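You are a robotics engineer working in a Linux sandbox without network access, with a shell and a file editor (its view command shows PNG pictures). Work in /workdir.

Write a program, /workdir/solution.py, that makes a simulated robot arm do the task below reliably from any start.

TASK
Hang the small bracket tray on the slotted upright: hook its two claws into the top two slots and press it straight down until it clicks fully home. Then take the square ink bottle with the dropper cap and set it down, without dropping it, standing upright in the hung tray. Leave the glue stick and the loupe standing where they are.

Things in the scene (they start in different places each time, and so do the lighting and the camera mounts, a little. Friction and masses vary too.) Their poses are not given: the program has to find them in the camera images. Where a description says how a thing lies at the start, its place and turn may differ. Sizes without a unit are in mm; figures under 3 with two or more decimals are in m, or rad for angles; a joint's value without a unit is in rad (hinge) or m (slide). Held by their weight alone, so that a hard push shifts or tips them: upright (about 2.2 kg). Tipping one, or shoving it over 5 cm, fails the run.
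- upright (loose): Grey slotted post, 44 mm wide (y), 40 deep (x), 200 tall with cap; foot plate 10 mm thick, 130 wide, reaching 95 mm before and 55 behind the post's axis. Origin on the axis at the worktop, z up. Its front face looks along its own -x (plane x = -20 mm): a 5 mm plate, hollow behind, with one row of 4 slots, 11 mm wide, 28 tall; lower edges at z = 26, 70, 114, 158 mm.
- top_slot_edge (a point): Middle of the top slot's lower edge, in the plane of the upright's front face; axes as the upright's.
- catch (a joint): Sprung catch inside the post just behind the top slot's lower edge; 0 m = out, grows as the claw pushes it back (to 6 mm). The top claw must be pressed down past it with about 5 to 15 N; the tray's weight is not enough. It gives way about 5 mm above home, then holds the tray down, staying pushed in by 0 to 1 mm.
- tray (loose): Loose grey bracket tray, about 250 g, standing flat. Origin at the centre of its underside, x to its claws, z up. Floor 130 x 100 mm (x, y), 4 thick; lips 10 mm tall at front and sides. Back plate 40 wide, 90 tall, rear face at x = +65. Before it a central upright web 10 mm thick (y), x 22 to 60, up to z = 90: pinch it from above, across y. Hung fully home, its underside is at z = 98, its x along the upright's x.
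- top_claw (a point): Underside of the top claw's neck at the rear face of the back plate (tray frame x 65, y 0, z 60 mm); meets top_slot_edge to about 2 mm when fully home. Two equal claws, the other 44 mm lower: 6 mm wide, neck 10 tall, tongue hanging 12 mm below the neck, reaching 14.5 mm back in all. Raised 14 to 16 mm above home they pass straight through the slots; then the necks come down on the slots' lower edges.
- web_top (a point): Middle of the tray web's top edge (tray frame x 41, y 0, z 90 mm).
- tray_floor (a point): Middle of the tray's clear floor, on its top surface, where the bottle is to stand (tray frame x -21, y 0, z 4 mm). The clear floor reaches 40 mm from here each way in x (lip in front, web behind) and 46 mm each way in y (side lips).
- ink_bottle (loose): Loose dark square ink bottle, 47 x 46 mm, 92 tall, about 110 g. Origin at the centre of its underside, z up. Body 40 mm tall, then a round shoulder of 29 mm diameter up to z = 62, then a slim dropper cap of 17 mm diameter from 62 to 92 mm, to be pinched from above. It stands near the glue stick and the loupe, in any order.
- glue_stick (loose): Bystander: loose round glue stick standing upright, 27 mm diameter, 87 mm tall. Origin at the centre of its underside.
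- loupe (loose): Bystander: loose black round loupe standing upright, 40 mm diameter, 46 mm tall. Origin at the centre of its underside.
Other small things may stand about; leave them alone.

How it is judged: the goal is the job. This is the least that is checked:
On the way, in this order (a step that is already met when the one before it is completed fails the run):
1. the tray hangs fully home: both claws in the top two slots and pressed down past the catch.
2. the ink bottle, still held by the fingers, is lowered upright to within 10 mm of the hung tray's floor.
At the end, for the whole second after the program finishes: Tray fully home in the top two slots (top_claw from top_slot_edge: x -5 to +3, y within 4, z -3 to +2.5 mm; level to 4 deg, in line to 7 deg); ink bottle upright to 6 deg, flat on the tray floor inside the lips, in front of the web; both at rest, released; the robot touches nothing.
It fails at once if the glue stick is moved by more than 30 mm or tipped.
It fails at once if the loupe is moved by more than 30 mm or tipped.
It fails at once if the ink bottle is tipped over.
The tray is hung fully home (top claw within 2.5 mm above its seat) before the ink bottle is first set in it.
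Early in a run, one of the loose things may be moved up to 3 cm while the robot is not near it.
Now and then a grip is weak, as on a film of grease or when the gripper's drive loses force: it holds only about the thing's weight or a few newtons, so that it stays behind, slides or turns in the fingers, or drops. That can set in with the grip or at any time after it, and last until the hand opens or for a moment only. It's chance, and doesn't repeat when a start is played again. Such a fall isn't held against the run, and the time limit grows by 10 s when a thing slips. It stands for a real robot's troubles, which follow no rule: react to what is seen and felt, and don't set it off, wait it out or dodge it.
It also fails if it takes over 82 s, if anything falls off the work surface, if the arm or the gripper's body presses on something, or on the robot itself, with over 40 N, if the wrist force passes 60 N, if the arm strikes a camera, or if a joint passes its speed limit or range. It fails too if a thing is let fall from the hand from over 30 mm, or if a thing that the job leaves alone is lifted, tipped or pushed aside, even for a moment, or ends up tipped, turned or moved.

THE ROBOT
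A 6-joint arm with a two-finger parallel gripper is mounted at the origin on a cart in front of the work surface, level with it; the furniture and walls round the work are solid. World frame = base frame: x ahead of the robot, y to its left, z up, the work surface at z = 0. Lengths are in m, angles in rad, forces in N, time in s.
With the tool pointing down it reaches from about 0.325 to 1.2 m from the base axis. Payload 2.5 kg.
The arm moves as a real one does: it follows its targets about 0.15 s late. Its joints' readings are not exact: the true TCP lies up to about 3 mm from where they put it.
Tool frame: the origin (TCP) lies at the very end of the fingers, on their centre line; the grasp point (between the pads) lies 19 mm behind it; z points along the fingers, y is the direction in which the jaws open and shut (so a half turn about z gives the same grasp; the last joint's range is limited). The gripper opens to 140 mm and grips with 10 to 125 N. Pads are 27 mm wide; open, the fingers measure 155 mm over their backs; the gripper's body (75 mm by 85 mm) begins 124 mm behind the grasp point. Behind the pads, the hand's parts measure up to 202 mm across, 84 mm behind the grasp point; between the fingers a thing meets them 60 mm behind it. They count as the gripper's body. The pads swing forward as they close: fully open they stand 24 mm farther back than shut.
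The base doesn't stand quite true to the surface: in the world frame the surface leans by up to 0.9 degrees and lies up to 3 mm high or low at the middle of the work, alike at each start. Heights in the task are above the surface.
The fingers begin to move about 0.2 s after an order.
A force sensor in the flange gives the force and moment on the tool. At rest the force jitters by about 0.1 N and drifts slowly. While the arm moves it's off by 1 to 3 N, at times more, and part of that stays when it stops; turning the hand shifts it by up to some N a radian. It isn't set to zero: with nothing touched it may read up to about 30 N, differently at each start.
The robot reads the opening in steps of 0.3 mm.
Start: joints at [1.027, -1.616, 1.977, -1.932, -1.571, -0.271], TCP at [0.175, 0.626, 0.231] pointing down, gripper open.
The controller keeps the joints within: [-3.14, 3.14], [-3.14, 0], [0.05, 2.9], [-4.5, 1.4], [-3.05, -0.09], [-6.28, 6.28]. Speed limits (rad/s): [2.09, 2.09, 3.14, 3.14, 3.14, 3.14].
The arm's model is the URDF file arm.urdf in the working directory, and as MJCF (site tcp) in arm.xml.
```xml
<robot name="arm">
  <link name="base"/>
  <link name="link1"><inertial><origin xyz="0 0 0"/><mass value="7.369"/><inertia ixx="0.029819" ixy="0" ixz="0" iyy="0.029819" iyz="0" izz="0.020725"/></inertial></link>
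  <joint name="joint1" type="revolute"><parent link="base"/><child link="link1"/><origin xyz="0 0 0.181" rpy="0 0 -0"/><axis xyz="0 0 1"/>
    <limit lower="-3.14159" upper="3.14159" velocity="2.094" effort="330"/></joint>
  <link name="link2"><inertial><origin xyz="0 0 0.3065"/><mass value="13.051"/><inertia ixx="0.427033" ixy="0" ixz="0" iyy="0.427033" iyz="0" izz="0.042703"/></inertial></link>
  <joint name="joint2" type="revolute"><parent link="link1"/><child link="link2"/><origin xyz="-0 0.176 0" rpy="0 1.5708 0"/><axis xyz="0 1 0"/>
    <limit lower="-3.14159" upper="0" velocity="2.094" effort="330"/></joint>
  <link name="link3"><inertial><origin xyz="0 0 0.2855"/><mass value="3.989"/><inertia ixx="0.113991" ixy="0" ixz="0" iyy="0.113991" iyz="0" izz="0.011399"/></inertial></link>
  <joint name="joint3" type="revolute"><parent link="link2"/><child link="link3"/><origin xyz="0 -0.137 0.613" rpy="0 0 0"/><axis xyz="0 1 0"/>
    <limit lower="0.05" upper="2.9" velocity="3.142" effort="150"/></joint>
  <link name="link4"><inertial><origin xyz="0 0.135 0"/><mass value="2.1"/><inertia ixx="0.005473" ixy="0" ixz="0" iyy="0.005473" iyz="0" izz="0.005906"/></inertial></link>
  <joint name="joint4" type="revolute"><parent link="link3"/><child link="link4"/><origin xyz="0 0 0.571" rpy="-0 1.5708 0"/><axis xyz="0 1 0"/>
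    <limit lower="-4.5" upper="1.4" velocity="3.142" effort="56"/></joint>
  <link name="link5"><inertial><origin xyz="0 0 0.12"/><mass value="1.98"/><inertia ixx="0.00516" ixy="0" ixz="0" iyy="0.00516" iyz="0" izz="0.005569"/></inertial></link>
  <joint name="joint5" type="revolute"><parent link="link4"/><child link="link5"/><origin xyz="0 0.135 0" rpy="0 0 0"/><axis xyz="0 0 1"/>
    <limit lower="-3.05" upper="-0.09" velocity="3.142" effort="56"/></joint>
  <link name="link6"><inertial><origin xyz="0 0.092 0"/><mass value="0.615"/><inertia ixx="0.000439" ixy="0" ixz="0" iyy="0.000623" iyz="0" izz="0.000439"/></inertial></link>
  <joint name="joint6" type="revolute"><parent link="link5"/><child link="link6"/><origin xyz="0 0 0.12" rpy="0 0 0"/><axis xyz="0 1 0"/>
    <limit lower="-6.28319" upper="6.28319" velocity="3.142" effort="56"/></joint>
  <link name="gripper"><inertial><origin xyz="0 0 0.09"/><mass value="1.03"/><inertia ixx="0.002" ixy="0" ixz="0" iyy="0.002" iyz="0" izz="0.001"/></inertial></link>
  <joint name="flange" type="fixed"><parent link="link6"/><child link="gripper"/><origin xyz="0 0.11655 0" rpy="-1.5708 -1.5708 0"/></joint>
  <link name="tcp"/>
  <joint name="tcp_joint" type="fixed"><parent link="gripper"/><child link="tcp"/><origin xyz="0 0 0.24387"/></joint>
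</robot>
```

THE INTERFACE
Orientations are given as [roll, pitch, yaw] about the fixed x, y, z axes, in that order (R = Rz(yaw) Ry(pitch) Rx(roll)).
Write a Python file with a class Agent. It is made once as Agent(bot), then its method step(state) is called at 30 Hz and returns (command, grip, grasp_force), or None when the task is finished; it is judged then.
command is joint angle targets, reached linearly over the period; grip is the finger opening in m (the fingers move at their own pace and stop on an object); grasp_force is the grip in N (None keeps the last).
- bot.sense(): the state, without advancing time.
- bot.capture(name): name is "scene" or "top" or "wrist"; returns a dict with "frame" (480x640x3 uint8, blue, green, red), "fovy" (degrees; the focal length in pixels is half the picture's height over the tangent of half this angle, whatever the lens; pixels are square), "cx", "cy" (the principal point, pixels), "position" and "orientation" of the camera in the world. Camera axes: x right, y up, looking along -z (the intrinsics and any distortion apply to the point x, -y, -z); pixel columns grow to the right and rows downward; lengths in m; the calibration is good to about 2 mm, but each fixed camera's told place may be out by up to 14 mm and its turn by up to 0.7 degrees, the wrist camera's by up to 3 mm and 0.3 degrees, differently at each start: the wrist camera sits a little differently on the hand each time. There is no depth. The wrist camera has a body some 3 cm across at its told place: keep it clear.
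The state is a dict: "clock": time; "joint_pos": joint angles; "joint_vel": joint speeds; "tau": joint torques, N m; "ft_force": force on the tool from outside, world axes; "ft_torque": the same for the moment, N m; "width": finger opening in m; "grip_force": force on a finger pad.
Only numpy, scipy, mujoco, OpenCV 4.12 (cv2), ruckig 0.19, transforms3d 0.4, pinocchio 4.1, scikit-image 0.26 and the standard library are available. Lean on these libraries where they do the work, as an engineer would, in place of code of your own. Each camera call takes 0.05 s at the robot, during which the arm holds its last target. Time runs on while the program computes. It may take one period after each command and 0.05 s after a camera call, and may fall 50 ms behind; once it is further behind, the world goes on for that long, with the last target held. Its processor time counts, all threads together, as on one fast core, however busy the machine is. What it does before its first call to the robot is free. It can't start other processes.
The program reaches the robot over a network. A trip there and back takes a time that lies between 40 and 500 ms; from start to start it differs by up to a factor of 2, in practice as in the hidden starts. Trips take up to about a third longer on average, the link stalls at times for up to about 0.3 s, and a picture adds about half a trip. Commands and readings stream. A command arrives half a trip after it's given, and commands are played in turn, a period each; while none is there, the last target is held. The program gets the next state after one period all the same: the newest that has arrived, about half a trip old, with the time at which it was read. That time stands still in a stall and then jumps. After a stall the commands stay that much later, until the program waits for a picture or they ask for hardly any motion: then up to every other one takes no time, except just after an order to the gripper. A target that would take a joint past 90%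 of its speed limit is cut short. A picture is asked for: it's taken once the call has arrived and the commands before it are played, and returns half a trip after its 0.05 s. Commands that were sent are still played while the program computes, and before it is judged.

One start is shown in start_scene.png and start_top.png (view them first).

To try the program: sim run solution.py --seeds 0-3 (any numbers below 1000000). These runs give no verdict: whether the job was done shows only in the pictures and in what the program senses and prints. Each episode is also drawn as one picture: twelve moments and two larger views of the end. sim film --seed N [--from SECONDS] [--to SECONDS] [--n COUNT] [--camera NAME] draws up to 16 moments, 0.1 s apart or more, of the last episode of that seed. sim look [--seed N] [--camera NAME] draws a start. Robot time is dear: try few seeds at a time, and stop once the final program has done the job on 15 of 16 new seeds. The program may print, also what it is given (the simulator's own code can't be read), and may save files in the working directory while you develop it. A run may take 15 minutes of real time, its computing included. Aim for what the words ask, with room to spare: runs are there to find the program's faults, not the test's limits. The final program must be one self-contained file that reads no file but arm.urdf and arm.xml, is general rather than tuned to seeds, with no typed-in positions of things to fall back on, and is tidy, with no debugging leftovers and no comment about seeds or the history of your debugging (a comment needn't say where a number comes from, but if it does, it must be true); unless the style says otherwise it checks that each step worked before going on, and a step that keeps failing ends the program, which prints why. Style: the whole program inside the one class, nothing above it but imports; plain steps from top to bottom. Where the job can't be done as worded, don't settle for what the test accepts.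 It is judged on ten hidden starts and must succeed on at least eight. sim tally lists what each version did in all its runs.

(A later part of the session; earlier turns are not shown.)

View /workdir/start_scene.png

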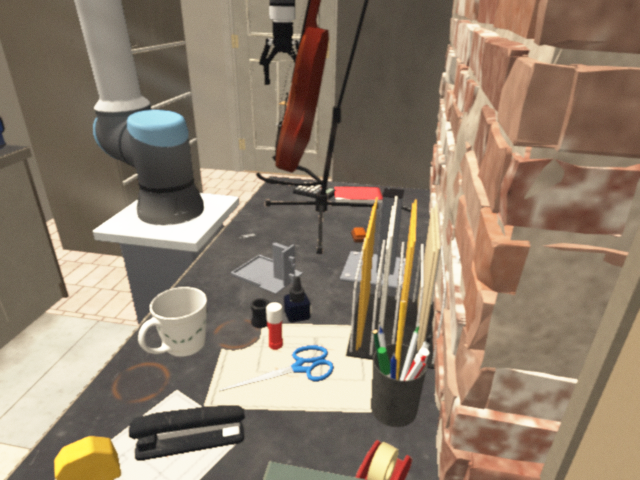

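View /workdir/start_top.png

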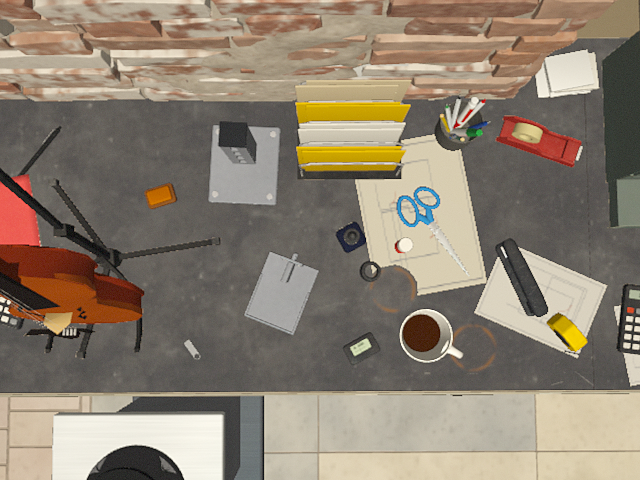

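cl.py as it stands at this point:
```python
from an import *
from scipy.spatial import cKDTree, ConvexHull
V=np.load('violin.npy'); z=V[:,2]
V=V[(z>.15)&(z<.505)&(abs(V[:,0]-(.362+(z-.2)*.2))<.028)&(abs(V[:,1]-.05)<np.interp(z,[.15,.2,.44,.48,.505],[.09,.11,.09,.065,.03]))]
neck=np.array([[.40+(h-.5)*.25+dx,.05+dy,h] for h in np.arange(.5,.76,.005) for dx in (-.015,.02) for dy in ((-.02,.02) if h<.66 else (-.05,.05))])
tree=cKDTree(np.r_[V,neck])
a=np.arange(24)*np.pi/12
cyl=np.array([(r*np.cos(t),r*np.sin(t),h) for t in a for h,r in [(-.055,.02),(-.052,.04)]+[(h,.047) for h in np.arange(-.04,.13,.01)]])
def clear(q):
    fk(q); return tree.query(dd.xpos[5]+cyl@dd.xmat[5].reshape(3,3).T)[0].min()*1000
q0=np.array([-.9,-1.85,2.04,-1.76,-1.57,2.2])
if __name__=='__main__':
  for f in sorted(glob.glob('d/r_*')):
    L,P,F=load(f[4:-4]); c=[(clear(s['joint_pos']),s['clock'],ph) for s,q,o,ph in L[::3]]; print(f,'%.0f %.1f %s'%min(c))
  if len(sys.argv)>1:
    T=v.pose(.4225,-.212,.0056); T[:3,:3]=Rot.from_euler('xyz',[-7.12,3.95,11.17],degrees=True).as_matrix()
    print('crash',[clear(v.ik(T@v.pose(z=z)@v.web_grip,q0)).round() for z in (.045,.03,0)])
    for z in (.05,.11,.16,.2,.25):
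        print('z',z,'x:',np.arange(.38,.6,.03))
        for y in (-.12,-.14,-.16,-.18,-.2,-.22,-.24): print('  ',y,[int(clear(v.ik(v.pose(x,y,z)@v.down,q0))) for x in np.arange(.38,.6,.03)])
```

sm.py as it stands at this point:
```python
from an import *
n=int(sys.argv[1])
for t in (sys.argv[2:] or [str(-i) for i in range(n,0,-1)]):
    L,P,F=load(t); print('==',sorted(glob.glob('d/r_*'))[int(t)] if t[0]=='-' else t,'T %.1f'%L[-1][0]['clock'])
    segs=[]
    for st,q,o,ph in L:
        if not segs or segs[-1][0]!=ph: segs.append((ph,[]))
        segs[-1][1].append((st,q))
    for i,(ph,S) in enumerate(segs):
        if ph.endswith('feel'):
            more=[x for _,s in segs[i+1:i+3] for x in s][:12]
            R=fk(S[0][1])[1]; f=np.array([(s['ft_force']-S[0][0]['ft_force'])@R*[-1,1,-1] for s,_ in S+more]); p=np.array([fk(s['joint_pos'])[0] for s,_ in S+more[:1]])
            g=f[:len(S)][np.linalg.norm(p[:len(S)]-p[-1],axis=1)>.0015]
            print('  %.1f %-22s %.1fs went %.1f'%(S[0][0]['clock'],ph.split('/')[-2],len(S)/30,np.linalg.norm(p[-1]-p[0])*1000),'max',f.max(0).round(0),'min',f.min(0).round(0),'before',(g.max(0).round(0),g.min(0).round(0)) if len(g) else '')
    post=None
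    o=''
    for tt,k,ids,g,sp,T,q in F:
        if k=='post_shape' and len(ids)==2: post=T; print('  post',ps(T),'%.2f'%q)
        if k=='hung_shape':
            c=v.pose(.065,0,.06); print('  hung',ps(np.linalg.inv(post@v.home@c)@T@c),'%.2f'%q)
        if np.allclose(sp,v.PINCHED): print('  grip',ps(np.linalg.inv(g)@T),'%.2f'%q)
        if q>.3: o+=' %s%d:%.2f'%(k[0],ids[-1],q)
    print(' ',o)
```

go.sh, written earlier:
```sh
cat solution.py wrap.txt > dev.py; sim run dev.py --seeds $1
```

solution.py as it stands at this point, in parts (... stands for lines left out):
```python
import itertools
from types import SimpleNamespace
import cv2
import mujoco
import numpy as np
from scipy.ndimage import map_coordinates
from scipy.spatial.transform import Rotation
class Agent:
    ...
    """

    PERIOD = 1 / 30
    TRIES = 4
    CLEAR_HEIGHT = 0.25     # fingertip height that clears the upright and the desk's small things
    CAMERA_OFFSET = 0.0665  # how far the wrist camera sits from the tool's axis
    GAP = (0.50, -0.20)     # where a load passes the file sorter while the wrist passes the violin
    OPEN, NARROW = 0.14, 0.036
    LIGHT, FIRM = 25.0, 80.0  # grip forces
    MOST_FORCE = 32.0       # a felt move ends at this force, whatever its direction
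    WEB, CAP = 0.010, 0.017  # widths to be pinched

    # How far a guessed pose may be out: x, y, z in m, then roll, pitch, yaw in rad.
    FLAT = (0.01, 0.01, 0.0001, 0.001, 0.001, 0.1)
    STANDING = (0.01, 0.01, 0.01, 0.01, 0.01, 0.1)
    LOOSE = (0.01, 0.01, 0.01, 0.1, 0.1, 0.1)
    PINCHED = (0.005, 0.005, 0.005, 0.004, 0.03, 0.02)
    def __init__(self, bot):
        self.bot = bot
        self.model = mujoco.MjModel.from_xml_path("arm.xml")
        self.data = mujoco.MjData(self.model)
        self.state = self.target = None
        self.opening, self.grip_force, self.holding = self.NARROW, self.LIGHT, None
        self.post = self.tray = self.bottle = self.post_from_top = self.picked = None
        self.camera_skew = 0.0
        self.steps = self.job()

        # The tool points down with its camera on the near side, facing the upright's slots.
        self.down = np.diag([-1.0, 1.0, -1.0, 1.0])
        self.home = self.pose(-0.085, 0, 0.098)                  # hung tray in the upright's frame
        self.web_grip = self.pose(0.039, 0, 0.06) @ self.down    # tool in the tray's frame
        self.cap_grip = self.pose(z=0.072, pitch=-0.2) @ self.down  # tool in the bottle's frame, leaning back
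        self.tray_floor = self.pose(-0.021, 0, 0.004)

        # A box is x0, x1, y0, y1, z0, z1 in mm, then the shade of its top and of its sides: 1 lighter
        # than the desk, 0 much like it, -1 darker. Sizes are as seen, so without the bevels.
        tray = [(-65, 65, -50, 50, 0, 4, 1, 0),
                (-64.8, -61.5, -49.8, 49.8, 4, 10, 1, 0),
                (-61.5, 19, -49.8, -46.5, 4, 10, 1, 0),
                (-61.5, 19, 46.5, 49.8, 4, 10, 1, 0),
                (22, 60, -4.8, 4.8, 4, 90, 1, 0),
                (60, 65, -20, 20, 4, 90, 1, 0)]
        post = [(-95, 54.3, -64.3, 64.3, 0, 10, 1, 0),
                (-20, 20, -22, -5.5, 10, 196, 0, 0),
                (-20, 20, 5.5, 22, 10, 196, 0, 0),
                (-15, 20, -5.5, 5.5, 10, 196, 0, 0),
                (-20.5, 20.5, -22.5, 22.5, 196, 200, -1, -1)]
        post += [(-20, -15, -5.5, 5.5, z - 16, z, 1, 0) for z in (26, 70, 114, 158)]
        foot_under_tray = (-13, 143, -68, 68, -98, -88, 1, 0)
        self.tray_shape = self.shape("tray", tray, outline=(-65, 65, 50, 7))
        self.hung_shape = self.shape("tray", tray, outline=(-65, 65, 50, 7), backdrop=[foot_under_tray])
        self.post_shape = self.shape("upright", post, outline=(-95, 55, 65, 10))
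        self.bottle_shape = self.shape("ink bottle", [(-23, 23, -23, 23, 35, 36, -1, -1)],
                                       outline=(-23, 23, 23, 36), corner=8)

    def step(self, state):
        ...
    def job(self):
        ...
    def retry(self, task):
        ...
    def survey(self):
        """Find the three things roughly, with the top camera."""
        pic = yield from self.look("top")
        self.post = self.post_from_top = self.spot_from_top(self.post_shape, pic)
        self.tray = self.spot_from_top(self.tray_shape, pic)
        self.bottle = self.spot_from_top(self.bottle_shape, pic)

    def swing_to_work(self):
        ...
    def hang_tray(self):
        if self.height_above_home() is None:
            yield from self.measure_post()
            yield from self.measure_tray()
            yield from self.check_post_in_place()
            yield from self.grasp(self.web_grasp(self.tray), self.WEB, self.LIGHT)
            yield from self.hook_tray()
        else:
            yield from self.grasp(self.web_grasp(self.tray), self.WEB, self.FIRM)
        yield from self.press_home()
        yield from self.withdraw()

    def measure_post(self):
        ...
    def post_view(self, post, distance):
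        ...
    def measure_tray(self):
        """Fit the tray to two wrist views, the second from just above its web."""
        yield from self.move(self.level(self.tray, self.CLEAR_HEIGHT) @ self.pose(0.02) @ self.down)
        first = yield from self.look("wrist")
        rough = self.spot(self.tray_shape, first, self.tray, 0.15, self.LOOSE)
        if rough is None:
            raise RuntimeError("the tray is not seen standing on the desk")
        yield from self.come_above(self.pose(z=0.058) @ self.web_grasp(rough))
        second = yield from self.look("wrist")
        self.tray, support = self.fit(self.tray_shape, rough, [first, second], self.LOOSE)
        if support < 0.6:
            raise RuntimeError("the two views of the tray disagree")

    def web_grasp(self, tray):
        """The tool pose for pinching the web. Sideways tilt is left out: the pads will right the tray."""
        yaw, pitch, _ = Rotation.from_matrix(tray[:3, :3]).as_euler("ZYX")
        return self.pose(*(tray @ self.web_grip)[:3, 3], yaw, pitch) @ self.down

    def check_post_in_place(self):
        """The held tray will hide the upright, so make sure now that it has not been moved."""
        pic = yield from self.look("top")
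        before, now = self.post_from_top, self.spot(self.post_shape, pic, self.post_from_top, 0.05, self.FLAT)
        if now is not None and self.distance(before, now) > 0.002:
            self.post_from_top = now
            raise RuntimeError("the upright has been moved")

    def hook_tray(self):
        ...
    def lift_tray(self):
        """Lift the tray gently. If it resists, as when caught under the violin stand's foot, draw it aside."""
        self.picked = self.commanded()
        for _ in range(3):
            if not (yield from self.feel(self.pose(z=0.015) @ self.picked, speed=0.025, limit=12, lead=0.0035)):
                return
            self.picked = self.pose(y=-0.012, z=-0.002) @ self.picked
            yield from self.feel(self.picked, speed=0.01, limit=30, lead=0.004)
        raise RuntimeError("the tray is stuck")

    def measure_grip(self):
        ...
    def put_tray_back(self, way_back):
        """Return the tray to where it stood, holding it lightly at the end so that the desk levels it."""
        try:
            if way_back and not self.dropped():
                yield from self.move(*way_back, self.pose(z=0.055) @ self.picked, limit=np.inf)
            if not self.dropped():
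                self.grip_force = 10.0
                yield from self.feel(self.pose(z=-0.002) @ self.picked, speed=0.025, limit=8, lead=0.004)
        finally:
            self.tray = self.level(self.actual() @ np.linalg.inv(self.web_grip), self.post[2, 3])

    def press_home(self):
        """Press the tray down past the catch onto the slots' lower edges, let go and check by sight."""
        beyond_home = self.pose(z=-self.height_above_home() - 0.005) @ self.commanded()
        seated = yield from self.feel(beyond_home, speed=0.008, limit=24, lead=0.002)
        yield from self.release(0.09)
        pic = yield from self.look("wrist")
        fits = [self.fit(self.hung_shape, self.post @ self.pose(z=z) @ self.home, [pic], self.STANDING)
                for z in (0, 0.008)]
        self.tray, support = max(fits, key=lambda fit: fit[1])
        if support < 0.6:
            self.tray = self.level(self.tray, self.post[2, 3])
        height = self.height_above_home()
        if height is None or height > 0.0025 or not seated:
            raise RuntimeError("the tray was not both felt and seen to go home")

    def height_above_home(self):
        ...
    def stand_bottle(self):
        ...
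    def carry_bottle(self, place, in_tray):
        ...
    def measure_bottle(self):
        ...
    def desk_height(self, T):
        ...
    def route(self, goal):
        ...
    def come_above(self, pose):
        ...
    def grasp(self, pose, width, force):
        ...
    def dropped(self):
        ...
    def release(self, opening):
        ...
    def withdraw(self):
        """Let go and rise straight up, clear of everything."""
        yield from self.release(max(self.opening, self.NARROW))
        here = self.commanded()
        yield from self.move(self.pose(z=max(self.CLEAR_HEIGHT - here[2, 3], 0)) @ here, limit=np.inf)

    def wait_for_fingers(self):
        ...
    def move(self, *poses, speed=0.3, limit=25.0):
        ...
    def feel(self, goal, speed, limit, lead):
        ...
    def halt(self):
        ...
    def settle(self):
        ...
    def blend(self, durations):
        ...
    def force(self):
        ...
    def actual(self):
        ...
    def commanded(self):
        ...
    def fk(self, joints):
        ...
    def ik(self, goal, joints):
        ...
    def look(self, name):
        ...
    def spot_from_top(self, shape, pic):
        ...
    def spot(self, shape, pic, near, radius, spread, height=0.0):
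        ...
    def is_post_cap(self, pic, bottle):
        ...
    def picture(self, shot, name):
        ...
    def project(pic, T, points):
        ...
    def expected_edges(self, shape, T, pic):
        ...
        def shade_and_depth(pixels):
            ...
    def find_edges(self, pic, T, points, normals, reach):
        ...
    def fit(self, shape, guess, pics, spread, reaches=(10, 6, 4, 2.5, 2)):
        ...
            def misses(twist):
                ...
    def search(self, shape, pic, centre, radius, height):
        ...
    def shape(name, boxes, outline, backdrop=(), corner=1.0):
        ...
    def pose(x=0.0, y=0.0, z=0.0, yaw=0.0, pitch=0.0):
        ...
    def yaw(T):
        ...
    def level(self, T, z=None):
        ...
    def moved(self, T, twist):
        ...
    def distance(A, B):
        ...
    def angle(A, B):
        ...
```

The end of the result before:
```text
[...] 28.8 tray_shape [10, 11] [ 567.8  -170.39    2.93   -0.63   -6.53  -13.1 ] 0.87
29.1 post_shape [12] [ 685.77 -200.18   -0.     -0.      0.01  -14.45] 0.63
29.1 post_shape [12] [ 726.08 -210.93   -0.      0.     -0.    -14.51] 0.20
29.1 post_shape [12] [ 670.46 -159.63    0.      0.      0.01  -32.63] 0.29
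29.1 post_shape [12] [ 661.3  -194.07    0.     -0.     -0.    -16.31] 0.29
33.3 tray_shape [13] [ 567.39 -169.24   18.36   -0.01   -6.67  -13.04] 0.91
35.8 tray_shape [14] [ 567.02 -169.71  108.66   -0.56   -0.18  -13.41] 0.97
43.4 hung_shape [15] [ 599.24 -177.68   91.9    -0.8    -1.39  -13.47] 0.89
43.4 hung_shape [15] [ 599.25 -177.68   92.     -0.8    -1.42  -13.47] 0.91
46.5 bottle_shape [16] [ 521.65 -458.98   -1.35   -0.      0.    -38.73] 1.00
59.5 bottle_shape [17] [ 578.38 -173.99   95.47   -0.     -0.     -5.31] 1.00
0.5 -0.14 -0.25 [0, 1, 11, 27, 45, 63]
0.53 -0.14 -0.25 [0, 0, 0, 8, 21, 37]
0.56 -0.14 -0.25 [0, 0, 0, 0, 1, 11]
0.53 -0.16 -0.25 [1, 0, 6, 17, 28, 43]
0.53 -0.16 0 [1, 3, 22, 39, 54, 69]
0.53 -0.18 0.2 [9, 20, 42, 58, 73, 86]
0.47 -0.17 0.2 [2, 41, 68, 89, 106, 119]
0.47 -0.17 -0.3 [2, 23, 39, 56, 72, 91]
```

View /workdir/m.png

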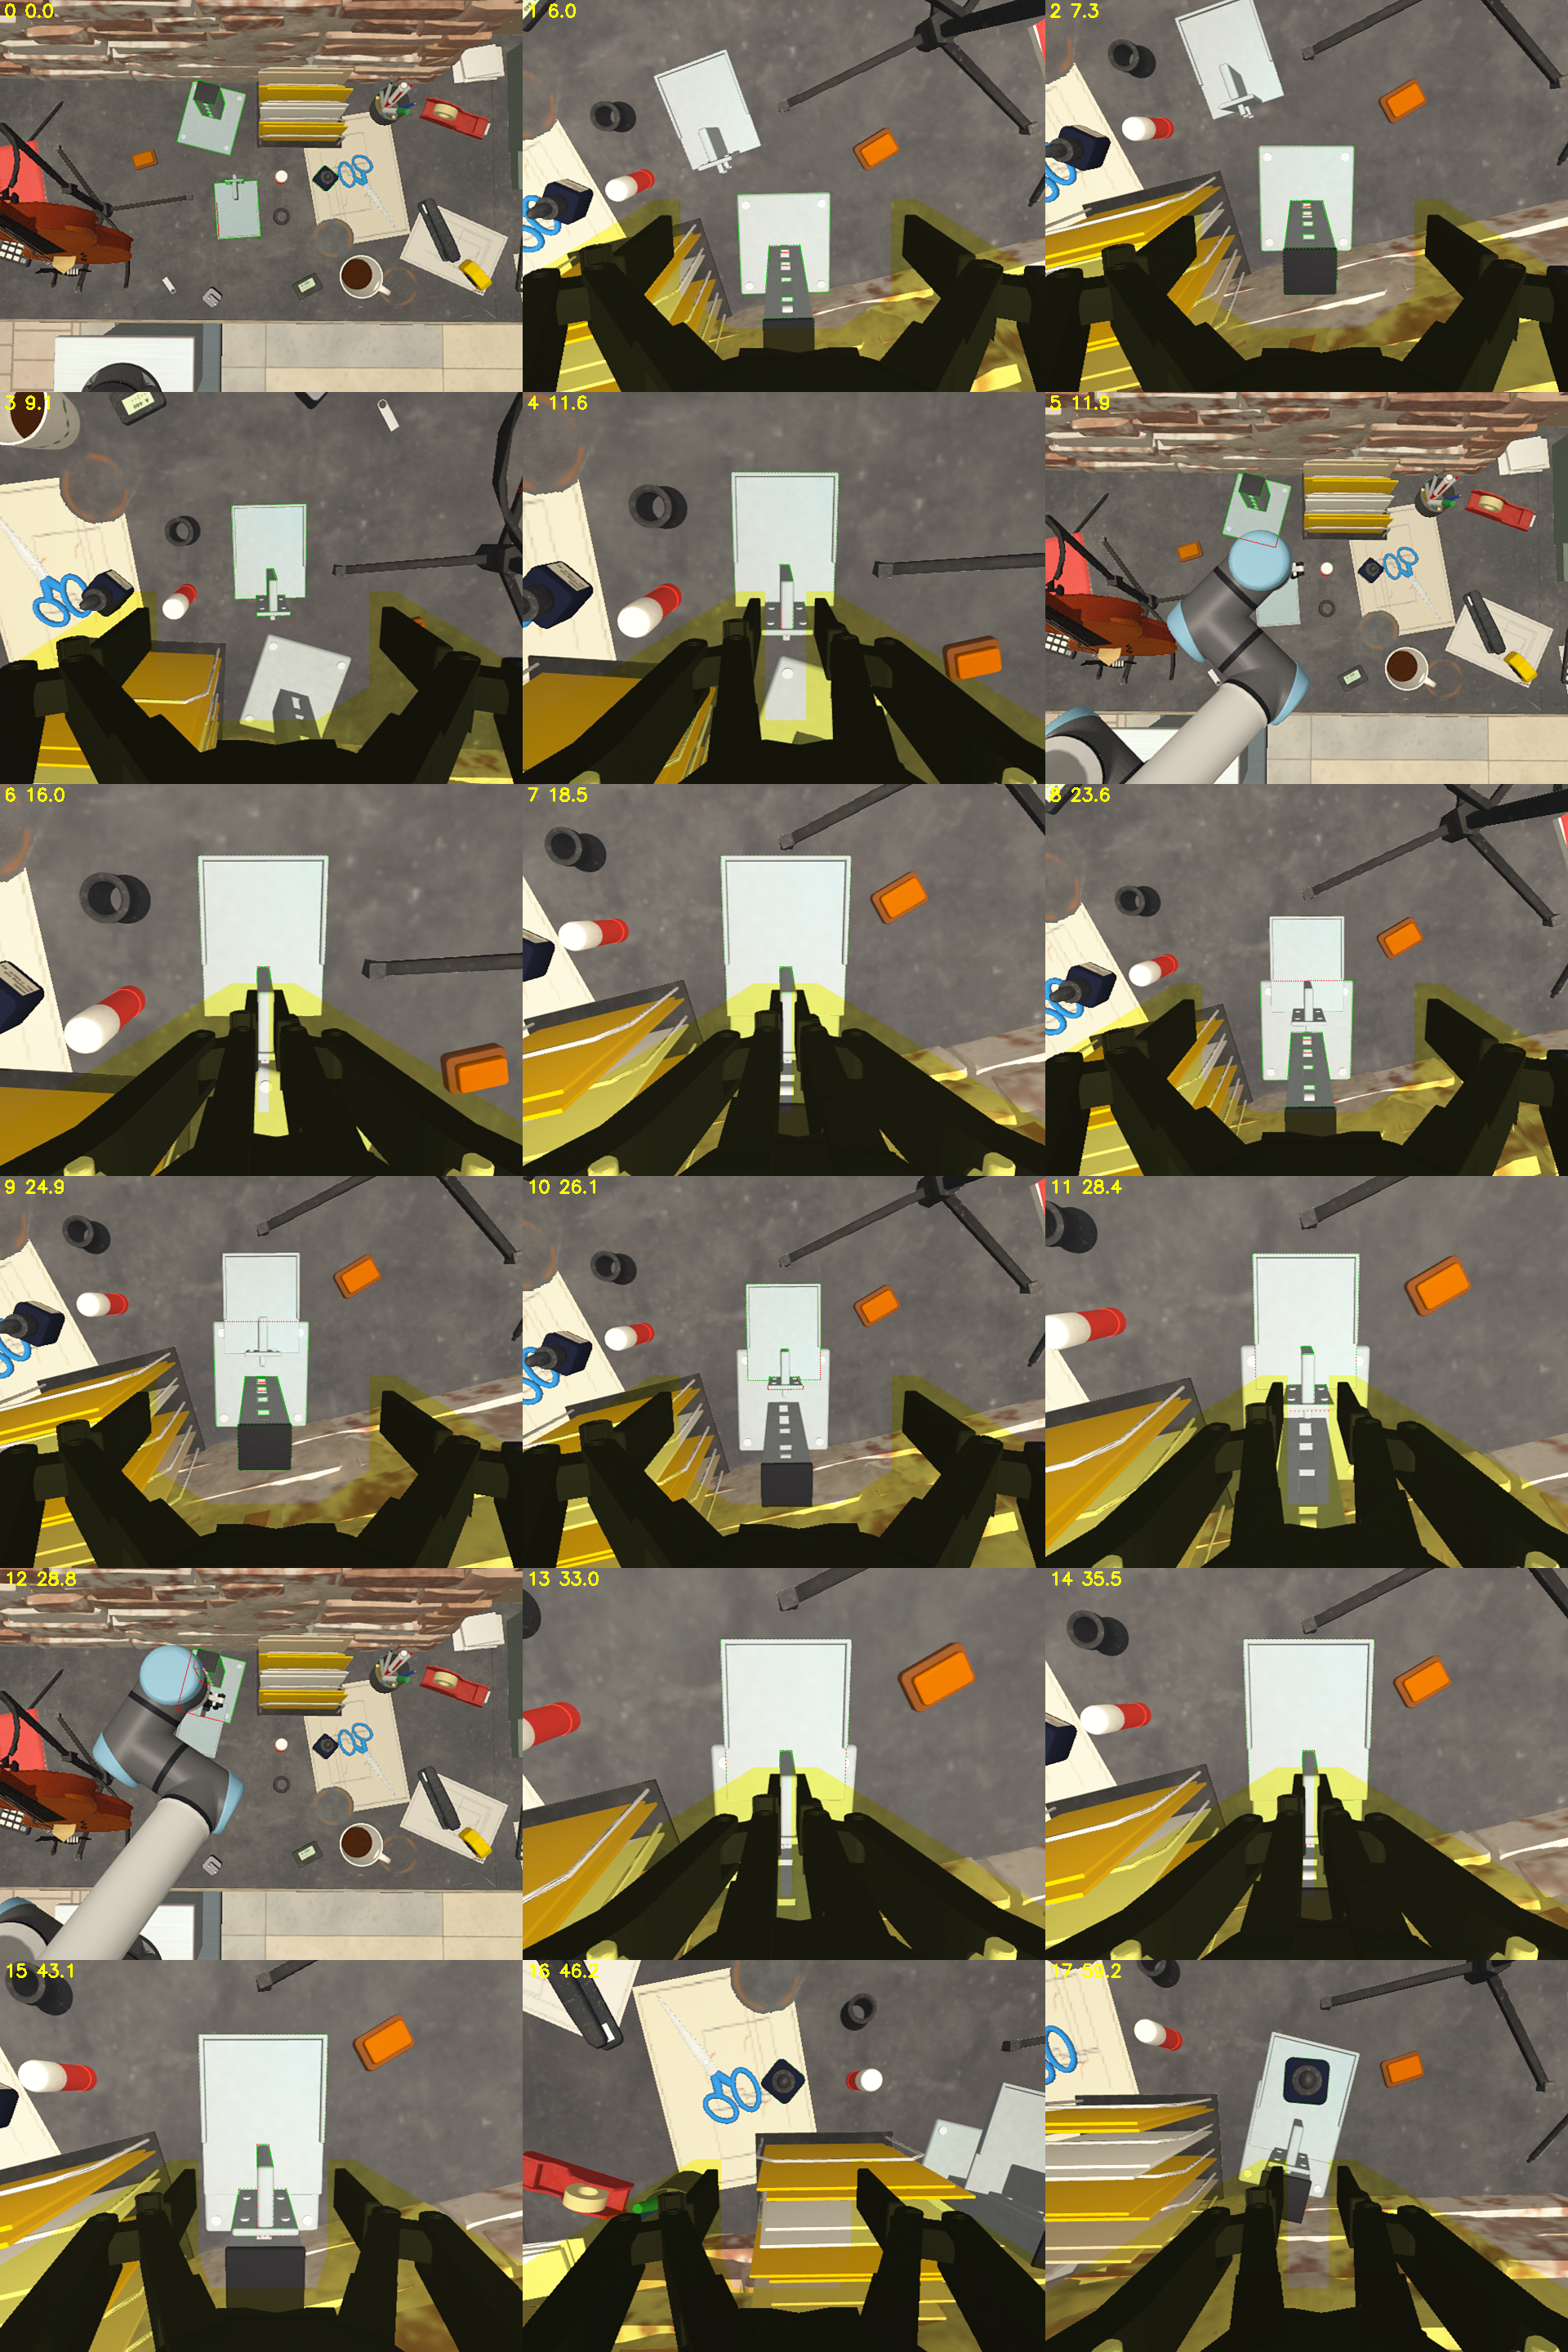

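```bash
cd /workdir; python3 - <<'E'
s=open('solution.py').read()
def R(a,b,n=1):
    global s
    assert s.count(a)>=1,a
    s=s.replace(a,b)
R("TRIES = 4","TRIES = 5")
R("speed=0.025, limit=8, lead=0.004)","speed=0.025, limit=5, lead=0.003)")
R("self.pose(z=0.055) @ self.picked","self.pose(z=0.045) @ self.picked")
R('''            yield from self.check_post_in_place()
''','''            if self.picked is None:
                yield from self.check_post_in_place()
''')
R("for z in (0, 0.008)]","for z in (0, 0.004, 0.008, 0.012)]")
R('''        seated = yield from self.feel(beyond_home, speed=0.008, limit=24, lead=0.002)
''','''        stopped = yield from self.feel(beyond_home, speed=0.008, limit=24, lead=0.002)
        seated = stopped and self.distance(self.actual(), beyond_home) < 0.01
''')
R('''        yield from self.come_above(self.pose(z=0.058)''','''        rough, _ = self.fit(self.tray_shape, rough, [first], self.LOOSE)
        if self.violin_clearance(self.web_grasp(rough)) < 0.008:
            yield from self.fetch_tray(rough)
            raise RuntimeError("the tray lay too near the violin and had to be shifted")
        yield from self.come_above(self.pose(z=0.058)''')
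R('''    def check_post_in_place(self):''','''    def violin_clearance(self, pose):
        """The room between the wrist housing and the violin's body, in plan, with the tool low at pose."""
        self.ik(pose, self.target)
        back, front = (self.data.body(link).xpos[:2] for link in ("link5", "link6"))
        axis = back + np.linspace(-0.2, 1, 25)[:, None] * (front - back)
        return np.linalg.norm(axis[:, None] - self.VIOLIN_EDGE, axis=2).min() - 0.047

    def fetch_tray(self, tray):
        """Shift the tray to about where it started, with the hand leaning back so as to miss the violin."""
        lean = self.pose(pitch=-0.6)
        yield from self.grasp(self.web_grasp(tray) @ lean, self.WEB, self.FIRM)
        self.picked = self.level(self.tray_start, self.desk_height(self.tray_start)) @ self.web_grip @ lean
        self.picked[1, 3] = min(self.picked[1, 3], self.GAP[1] - 0.02)
        yield from self.put_tray_back(self.route(self.pose(z=0.11) @ self.picked))

    def check_post_in_place(self):''')
R("    OPEN, NARROW =","    VIOLIN_EDGE = ((0.375, -0.035), (0.40, -0.035), (0.43, -0.035))  # near side of its body, in plan\n    OPEN, NARROW =")
R("        self.tray = self.spot_from_top","        self.tray = self.tray_start = self.spot_from_top")
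R("self.post = self.tray = self.bottle = self.post_from_top = self.picked = None","self.post = self.tray = self.bottle = None\n        self.post_from_top = self.tray_start = self.picked = None")
R('''            if self.picked is None:
                yield''','''            if self.picked is None:
                yield''')
R('''        self.picked = self.commanded()
''','''        self.picked = self.commanded()
''')
R('''            raise RuntimeError("the two views of the tray disagree")
''','''            raise RuntimeError("the two views of the tray disagree")
        if self.picked is None:
            self.tray_start = self.tray
''')
R('''            self.tray = self.level(self.actual() @ np.linalg.inv(self.web_grip), self.post[2, 3])
''','''            self.tray = self.level(self.actual() @ np.linalg.inv(self.web_grip), self.post[2, 3])
''')
open('solution.py','w').write(s)
E
python3 -c "
from cl import *
v.target=q0
for y in (-.16,-.18,-.2): print([(int(clear(v.ik(v.pose(x,y,.06)@v.down,q0))),int(1000*v.violin_clearance(v.pose(x,y,.06)@v.down))) for x in np.arange(.38,.6,.03)])
print((v.web_grip@v.pose(pitch=-.6))[:3,2])
L,P,F=load('-2'); post=[f[5] for f in F if f[1][0]=='p' and len(f[2])==2][-1]; c=v.pose(.065,0,.06)
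for z in (0,.004,.008,.012):
    T,q=v.fit(v.hung_shape,post@v.pose(z=z)@v.home,[pic(P[27])],v.STANDING); print(ps(np.linalg.inv(post@v.home@c)@T@c),q)
print([(round(s['clock'],1),round(s['grip_force']),round(s['ft_force'][2])) for s,q,o,ph in L if 22<s['clock']<26.6][::5])
for x,y,w in ((.5,-.14,-.25),(.53,-.14,-.25),(.56,-.14,-.25),(.53,-.16,0)):
    print([int(clear(v.ik(v.pose(x,y,.25,w,p)@v.down,q0))) for p in (0,-.2,-.35,-.5,-.7)])
for x,y,w in ((.38,-.3,-.4),(.38,-.25,.2),(.46,-.25,-.3)): print(v.ik(v.pose(x,y,.06,w,-.6)@v.down,q0),dd.xpos[4:6] if fk(v.ik(v.pose(x,y,.06,w,-.6)@v.down,q0)) else 0)
"
```

```text
[(40, 33), (24, 17), (10, 2), (1, -9), (1, -7), (1, -3), (7, 0), (29, 14)]
[(49, 42), (34, 27), (20, 12), (8, 4), (7, 8), (9, 13), (21, 16), (43, 29)]
[(58, 51), (43, 36), (29, 24), (23, 20), (22, 24), (26, 29), (37, 33), (55, 45)]
[ 0.5646  0.     -0.8253]
[ 1.32  1.04 -2.33  0.11 -0.72 -0.33] 0.6162790697674418
[-2.64  0.48  7.45 -0.32 -1.04 -0.15] 0.7732793522267206
[-2.67  0.47  7.63 -0.33 -1.09 -0.15] 0.7773279352226721
[-2.7   0.46  7.76 -0.33 -1.13 -0.16] 0.7773279352226721
[(22.0, 76, -3), (22.2, 76, -2), (22.4, 76, -2), (22.5, 76, -1), (22.7, 76, -1), (22.9, 76, -2), (23.0, 76, -1), (23.2, 76, -2), (23.4, 76, -1), (23.5, 76, -2), (23.7, 76, -2), (23.9, 76, -1), (24.0, 76, -2), (24.2, 76, -2), (24.4, 76, -2), (24.5, 76, -2), (24.7, 76, -2), (24.9, 76, -2), (25.0, 76, -2), (25.2, 76, -1), (25.4, 76, -2), (25.5, 76, -2), (25.7, 76, -1), (25.9, 76, -1), (26.0, 76, -2), (26.2, 78, 32), (26.4, 74, 4), (26.5, 0, 0)]
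[40, 54, 68, 75, 93]
[31, 41, 52, 55, 69]
[33, 29, 38, 36, 46]
[43, 62, 73, 82, 101]
[-1.4895 -2.0497  2.8352 -2.663  -1.0466  2.135 ] [[ 0.0487 -0.1177  0.3212]
 [ 0.1833 -0.1067  0.3212]]
[-1.5484 -2.022   2.706  -2.1344 -0.9815  1.3567] [[ 0.0429 -0.1744  0.3719]
 [ 0.1779 -0.1713  0.3719]]
[-1.1828 -1.8566  2.7918 -2.9158 -1.1194  2.3542] [[ 0.099  -0.1391  0.3097]
 [ 0.2239 -0.088   0.3097]]
```

```bash
cd /workdir; python3 - <<'E'
s=open('solution.py').read()
def R(a,b,n=1):
    global s
    assert s.count(a)>=1,a
    s=s.replace(a,b)
R("                self.grip_force = 10.0\n","")
R("Return the tray to where it stood, holding it lightly at the end so that the desk levels it.","Carry the tray along way_back to its place on the desk and lower it until it is felt to touch.")
R("self.tray = self.tray_start = ","self.tray = ")
R("self.post = self.tray = self.bottle = None\n        self.post_from_top = self.tray_start = self.picked = None","self.post = self.tray = self.bottle = None\n        self.post_from_top = None  # the upright as the top camera last saw it\n        self.tray_rest = None      # the tool's pose with the held tray standing on the desk")
R('''        if self.picked is None:
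            self.tray_start = self.tray
''','')
a=s.index("    def fetch_tray"); b=s.index("    def check_post_in_place")
s=s[:a]+'''    def shift_tray(self, tray):
        """Move the tray to the open desk before the gap, with the hand leaning back to miss the violin."""
        lean = self.pose(pitch=-0.5)
        yield from self.grasp(self.web_grasp(tray) @ lean, self.WEB, self.FIRM)
        place = self.pose(self.GAP[0] - 0.065, self.GAP[1] - 0.01)
        self.picked = self.level(place, self.desk_height(place)) @ self.web_grip @ lean
        yield from self.put_tray_back([self.pose(z=0.04) @ self.commanded()])
        self.tray = place

'''+s[b:]
R("self.fetch_tray(","self.shift_tray(")
R("(rough)) < 0.008","(rough)) < 0.004")
s=s.replace("self.picked","self.tray_rest").replace("put_tray_back","set_tray_down")
R("Carry the tray along way_back to its place on the desk and lower it until it is felt to touch.","Carry the tray along the way to its rest on the desk and lower it until it is felt to touch.")
a=s.index("    def set_tray_down"); b=s.index("    def press_home")
s=s[:a]+s[a:b].replace("way_back","way").replace("@ self.tray_rest,\n                                     limit","@ self.tray_rest, limit")+s[b:]
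R('''        yield from self.release(max(self.opening, self.NARROW))
        here = self.commanded()
''','''        yield from self.release(max(self.opening, self.NARROW))
        here = self.commanded()
''')
open('solution.py','w').write(s)
s=open('injB.txt').read()+'''    def violin_clearance(s,p):
        c=super().violin_clearance(p); print('clearance',c)
        return 0 if s.__dict__.pop('inj',False) else c
'''
open('injB.txt','w').write(s)
s=open('injA.txt').read().replace("if s.k==2:","if s.k==-1:");open('injA.txt','w').write(s)
E
python3 -c "
from cl import *
for w in (0,): T=v.pose(.435,-.21)@v.web_grip; print(v.ik(T@v.pose(pitch=-.5),q0),clear(v.ik(T@v.pose(pitch=-.5),q0)),dd.xpos[4:6],clear(v.ik(T,q0)))"
cat solution.py wrap.txt injA.txt > devA.py; cat solution.py wrap.txt injB.txt > devB.py; sim run devA.py --seeds 3; python3 sm.py 1; sim run devB.py --seeds 0; python3 sm.py 1; python3 cl.py | tail -2
```

```text
[-1.1025 -1.8705  2.6947 -2.6367 -1.1287  2.0936] 85.66675451368238 [[ 0.294  -0.2253  0.4204]
 [ 0.387  -0.1274  0.4204]] 30.933430325155065
seed 3: ran (54.42 s, 0.57 s of it while the program computed)
  peaks (forces smoothed over 0.04 s; joint_speed as a share of its limit): {'wrist_N': 36.37, 'joint_speed': 0.77}
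  printed:
    tag 216164259
    23.2 s, hang_tray: the tray was not both felt and seen to go home.
    40.6 s, stand_bottle: injected.
    Done: the tray hangs home and the ink bottle stands in it.
seed 3 drawn, picture: /workdir/pics/film_34_3.png
1 run
== d/r_216164259.pkl T 53.0
  14.2 feel                   1.5s went 14.6 max [1. 0. 0.] min [-1. -1. -5.] before (array([1., 0., 0.]), array([-1., -1., -4.]))
  18.9 feel                   2.2s went 26.3 max [0. 1. 3.] min [-8. -1. -2.] before (array([0., 1., 0.]), array([-1., -1., -1.]))
  21.5 feel                   0.8s went 4.1 max [0. 1. 8.] min [-6. -1. -0.] before (array([0., 0., 1.]), array([-1., -1., -0.]))
  26.9 feel                   1.8s went 8.7 max [ 4.  8. 33.] min [-14.  -1.  -1.] before (array([3., 1., 5.]), array([-2., -1., -0.]))
  37.7 feel                   2.0s went 30.7 max [1. 1. 1.] min [-0. -0. -0.] before (array([1., 1., 1.]), array([-0., -0., -0.]))
  39.7 feel                   0.9s went 4.0 max [ 0.  3. 12.] min [-1. -1. -1.] before (array([0., 0., 0.]), array([-0., -0., -1.]))
  47.4 feel                   2.0s went 30.5 max [1. 1. 2.] min [-0. -1. -0.] before (array([1., 1., 1.]), array([-0., -1., -0.]))
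  49.4 feel                   1.0s went 4.1 max [ 0.  3. 11.] min [-1. -1. -1.] before (array([0., 0., 1.]), array([-1., -1., -1.]))
  post [ 635.97 -203.89   -3.97   -0.58   -0.04    1.2 ] 0.95
  grip [-0.43 -0.33  0.08 -0.03  0.08 -0.01] 0.96
  grip [-0.47 -0.32 -0.08 -0.04  0.11 -0.01] 0.97
  hung [ 1.4   1.05 -2.26  0.12 -0.73 -0.37] 0.62
  hung [-2.65  0.4   7.81 -0.28 -1.17 -0.18] 0.78
  hung [-2.56  0.48  7.58 -0.34 -1.07 -0.18] 0.77
  hung [-2.59  0.47  7.69 -0.34 -1.11 -0.18] 0.78
  hung [-2.48  0.06 -0.33  0.2  -1.11 -0.21] 0.91
  hung [-2.5   0.05 -0.26  0.2  -1.13 -0.22] 0.92
  hung [-2.51  0.05 -0.23  0.2  -1.15 -0.22] 0.92
  hung [-2.44  0.08  0.03  0.2  -1.13 -0.18] 0.86
   p0:0.92 t0:0.97 b0:1.00 p1:0.95 p2:0.95 t3:0.99 t3:0.99 t4:0.98 p5:0.92 t6:0.96 t7:0.97 h8:0.62 h8:0.78 h8:0.77 h8:0.78 h9:0.91 h9:0.92 h9:0.92 h9:0.86 b10:1.00 b11:1.00 b12:1.00
seed 0: stopped at 57.33 s: the arm or the gripper's body pressed on something with over 40 N (arm wrist1 on violin_on_stand_c2) (57.33 s, 0.38 s of it while the program computed)
  peaks (forces smoothed over 0.04 s; joint_speed as a share of its limit): {'wrist_N': 26.75, 'joint_speed': 0.77}
  printed:
    tag 216240819
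    clearance 0.05734922586745482
    16.6 s, hang_tray: the tray has slipped in the fingers.
    clearance 0.05704111167198675
    31.8 s, hang_tray: the tray has slipped in the fingers.
    clearance 0.05703558588869999
    49.7 s, hang_tray: injected.
    clearance 0.007779552002866903
seed 0 drawn, picture: /workdir/pics/film_35_0.png
1 run
== d/r_216240819.pkl T 57.2
  14.2 lift_tray              1.7s went 14.5 max [2. 0. 0.] min [-0. -2. -6.] before (array([2., 0., 0.]), array([-0., -2., -6.]))
  16.2 set_tray_down          0.4s went 2.5 max [1. 1. 5.] min [-1. -1. -0.] before (array([0., 0., 1.]), array([-1., -1., -0.]))
  27.4 lift_tray              1.7s went 14.5 max [1. 2. 0.] min [-1.  0. -3.] before (array([1., 2., 0.]), array([-1.,  0., -3.]))
  29.4 set_tray_down          2.3s went 16.6 max [1. 2. 3.] min [-0. -1. -0.] before (array([1., 2., 3.]), array([-0., -1., -0.]))
  42.5 lift_tray              1.8s went 14.6 max [0. 0. 0.] min [-1. -1. -7.] before (array([0., 0., 0.]), array([-1., -1., -6.]))
  48.3 measure_grip           0.9s went 7.3 max [ 2.  2. 31.] min [-5. -0. -1.] before (array([1., 1., 1.]), array([-0., -0., -1.]))
  post [ 681.85 -198.22   -3.6    -0.56   -0.12  -13.4 ] 0.95
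  grip [  2.17   0.41 -12.39   0.02  -1.62   0.05] 0.98
  post [ 681.89 -198.15   -3.56   -0.55   -0.14  -13.29] 0.95
  grip [  0.06   0.22 -14.35  -0.05  -0.15   0.05] 0.99
  post [ 681.87 -198.23   -3.7    -0.55   -0.13  -13.3 ] 0.95
  grip [ 0.01  0.24 -0.66 -0.02 -0.    0.06] 0.98
  grip [ 0.01  0.18 -0.74 -0.04 -0.03  0.03] 0.98
  post [ 682.03 -198.26   -3.95   -0.55   -0.13  -13.38] 0.88
   p0:0.99 t0:0.88 b0:1.00 p1:0.95 p2:0.95 t3:1.00 t3:1.00 t4:0.97 p5:0.90 t6:0.98 p7:0.95 p8:0.95 t9:1.00 t9:1.00 t10:0.97 t11:0.99 p12:0.95 p13:0.95 t14:1.00 t14:1.00 t15:0.98 t16:0.98 t17:0.98 p18:0.87 p19:0.88 t20:0.82 t20:0.92
d/r_216164259.pkl 55 17.5 hang_tray/hook_tray/move
d/r_216240819.pkl 9 57.2 hang_tray/measure_tray/shift_tray/grasp/move
```

```bash
cd /workdir; python3 - <<'E'
s=open('solution.py').read()
a=s.index("    def shift_tray"); b=s.index("    def check_post_in_place")
s=s[:a]+'''    def shift_tray(self, tray):
        """Move the tray to the open desk before the gap, with the hand leaning so as to miss the violin."""
        place = self.pose(self.GAP[0] - 0.065, self.GAP[1] - 0.01)
        place[2, 3] = self.desk_height(place)
        for lean in (0.1, -0.3, -0.55):
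            pinch, rest = (self.web_grasp(T) @ self.pose(pitch=lean) for T in (tray, place))
            on_the_way = [self.pose(*share * (rest - pinch)[:3, 3]) @ pinch for share in (0, 0.25, 0.5, 0.75)]
            if min(map(self.violin_clearance, [pinch @ self.pose(z=-0.045), *on_the_way, rest])) > 0.008:
                break
        else:
            raise RuntimeError("the tray cannot be reached without striking the violin")
        yield from self.grasp(pinch, self.WEB, self.FIRM)
        self.tray_rest = rest
        yield from self.set_tray_down([self.pose(z=0.04) @ pinch])
        self.tray = place

'''+s[b:]
open('solution.py','w').write(s)
s=open('injB.txt').read().replace("c=super().violin_clearance(p); print('clearance',c)","c=super().violin_clearance(p); print('clearance %.3f'%c)")
s=s.replace("return 0 if s.__dict__.pop('inj',False) else c","s.z=getattr(s,'z',0)+hasattr(s,'inj'); return 0 if s.z in (1,2) else c")
open('injB.txt','w').write(s)
E
cat solution.py wrap.txt injB.txt > devB.py; sim run devB.py --seeds 3; python3 sm.py 1; python3 cl.py | tail -1; sh go.sh 9
```

```text
seed 3: ran (71.48 s, 0.65 s of it while the program computed)
  peaks (forces smoothed over 0.04 s; joint_speed as a share of its limit): {'wrist_N': 33.59, 'joint_speed': 0.77}
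  printed:
    tag 216359522
    clearance 0.097
    21.4 s, hang_tray: injected.
    clearance 0.031
    clearance 0.034
    clearance 0.034
    clearance 0.034
    clearance 0.032
    clearance 0.031
    clearance 0.034
    clearance 0.050
    clearance 0.042
    clearance 0.051
    clearance 0.061
    clearance 0.072
    clearance 0.062
    35.1 s, hang_tray: the tray lay too near the violin and had to be shifted.
    clearance 0.029
    Done: the tray hangs home and the ink bottle stands in it.
seed 3 drawn, picture: /workdir/pics/film_36_3.png
1 run
== d/r_216359522.pkl T 70.1
  14.2 lift_tray              1.5s went 14.7 max [1. 0. 0.] min [-1. -1. -5.] before (array([1., 0., 0.]), array([-1., -1., -5.]))
  20.7 measure_grip           0.3s went 1.0 max [3. 2. 8.] min [ -1.  -1. -11.] before 
  30.9 set_tray_down          4.2s went 46.3 max [ 2.  3. 11.] min [-1. -1. -0.] before (array([1., 0., 1.]), array([-1., -1., -0.]))
  45.0 lift_tray              1.5s went 14.6 max [ 1.  1. -0.] min [-1. -1. -5.] before (array([ 1.,  1., -0.]), array([-1., -1., -4.]))
  49.3 hook_tray              2.2s went 26.1 max [1. 2. 2.] min [-8. -0. -2.] before (array([1., 1., 1.]), array([-0.,  0., -1.]))
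  53.0 press_home             2.2s went 14.4 max [ 1.  5. 34.] min [-14.  -1.  -1.] before (array([1., 0., 8.]), array([-5., -1., -1.]))
  64.2 carry_bottle           3.1s went 34.8 max [ 1.  4. 12.] min [-1. -1. -1.] before (array([1., 1., 0.]), array([-1., -1., -1.]))
  post [ 636.04 -203.89   -4.07   -0.58   -0.05    1.19] 0.95
  grip [-0.43 -0.32  0.11 -0.03  0.07 -0.01] 0.96
  grip [-0.48 -0.33 -0.09 -0.05  0.14 -0.02] 0.98
  post [ 636.12 -203.91   -4.2    -0.59    0.01    1.17] 0.87
  post [ 635.95 -203.95   -4.12   -0.59    0.03    1.19] 0.95
  grip [-0.46 -0.32 -0.39 -0.03  0.22 -0.03] 0.96
  grip [-0.35 -0.31 -0.51 -0.05  0.11 -0.1 ] 0.98
  hung [-2.78  0.01 -0.12 -0.24 -1.13 -0.4 ] 0.93
  hung [-2.79  0.   -0.06 -0.24 -1.14 -0.4 ] 0.92
  hung [-2.79  0.    0.06 -0.24 -1.16 -0.4 ] 0.93
  hung [-2.79  0.02  0.17 -0.27 -1.17 -0.4 ] 0.93
   p0:0.92 t0:0.97 b0:1.00 p1:0.95 p2:0.95 t3:0.99 t3:0.99 t4:0.98 p5:0.91 t6:0.96 t7:0.98 p8:0.87 p9:0.87 t10:0.81 t10:0.90 p11:0.95 p12:0.95 t13:0.99 t13:0.99 t14:0.99 t15:0.96 t16:0.98 h17:0.93 h17:0.92 h17:0.93 h17:0.93 b18:1.00 b19:1.00
d/r_216359522.pkl 30 46.1 hang_tray/hook_tray/lift_tray/feel
seed 9: ran (48.1 s, 0.5 s of it while the program computed)
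  peaks (forces smoothed over 0.04 s; joint_speed as a share of its limit): {'wrist_N': 44.24, 'joint_speed': 0.77}
  printed:
    tag 216475580
    Done: the tray hangs home and the ink bottle stands in it.
seed 9 drawn, picture: /workdir/pics/film_37_9.png
1 run
```

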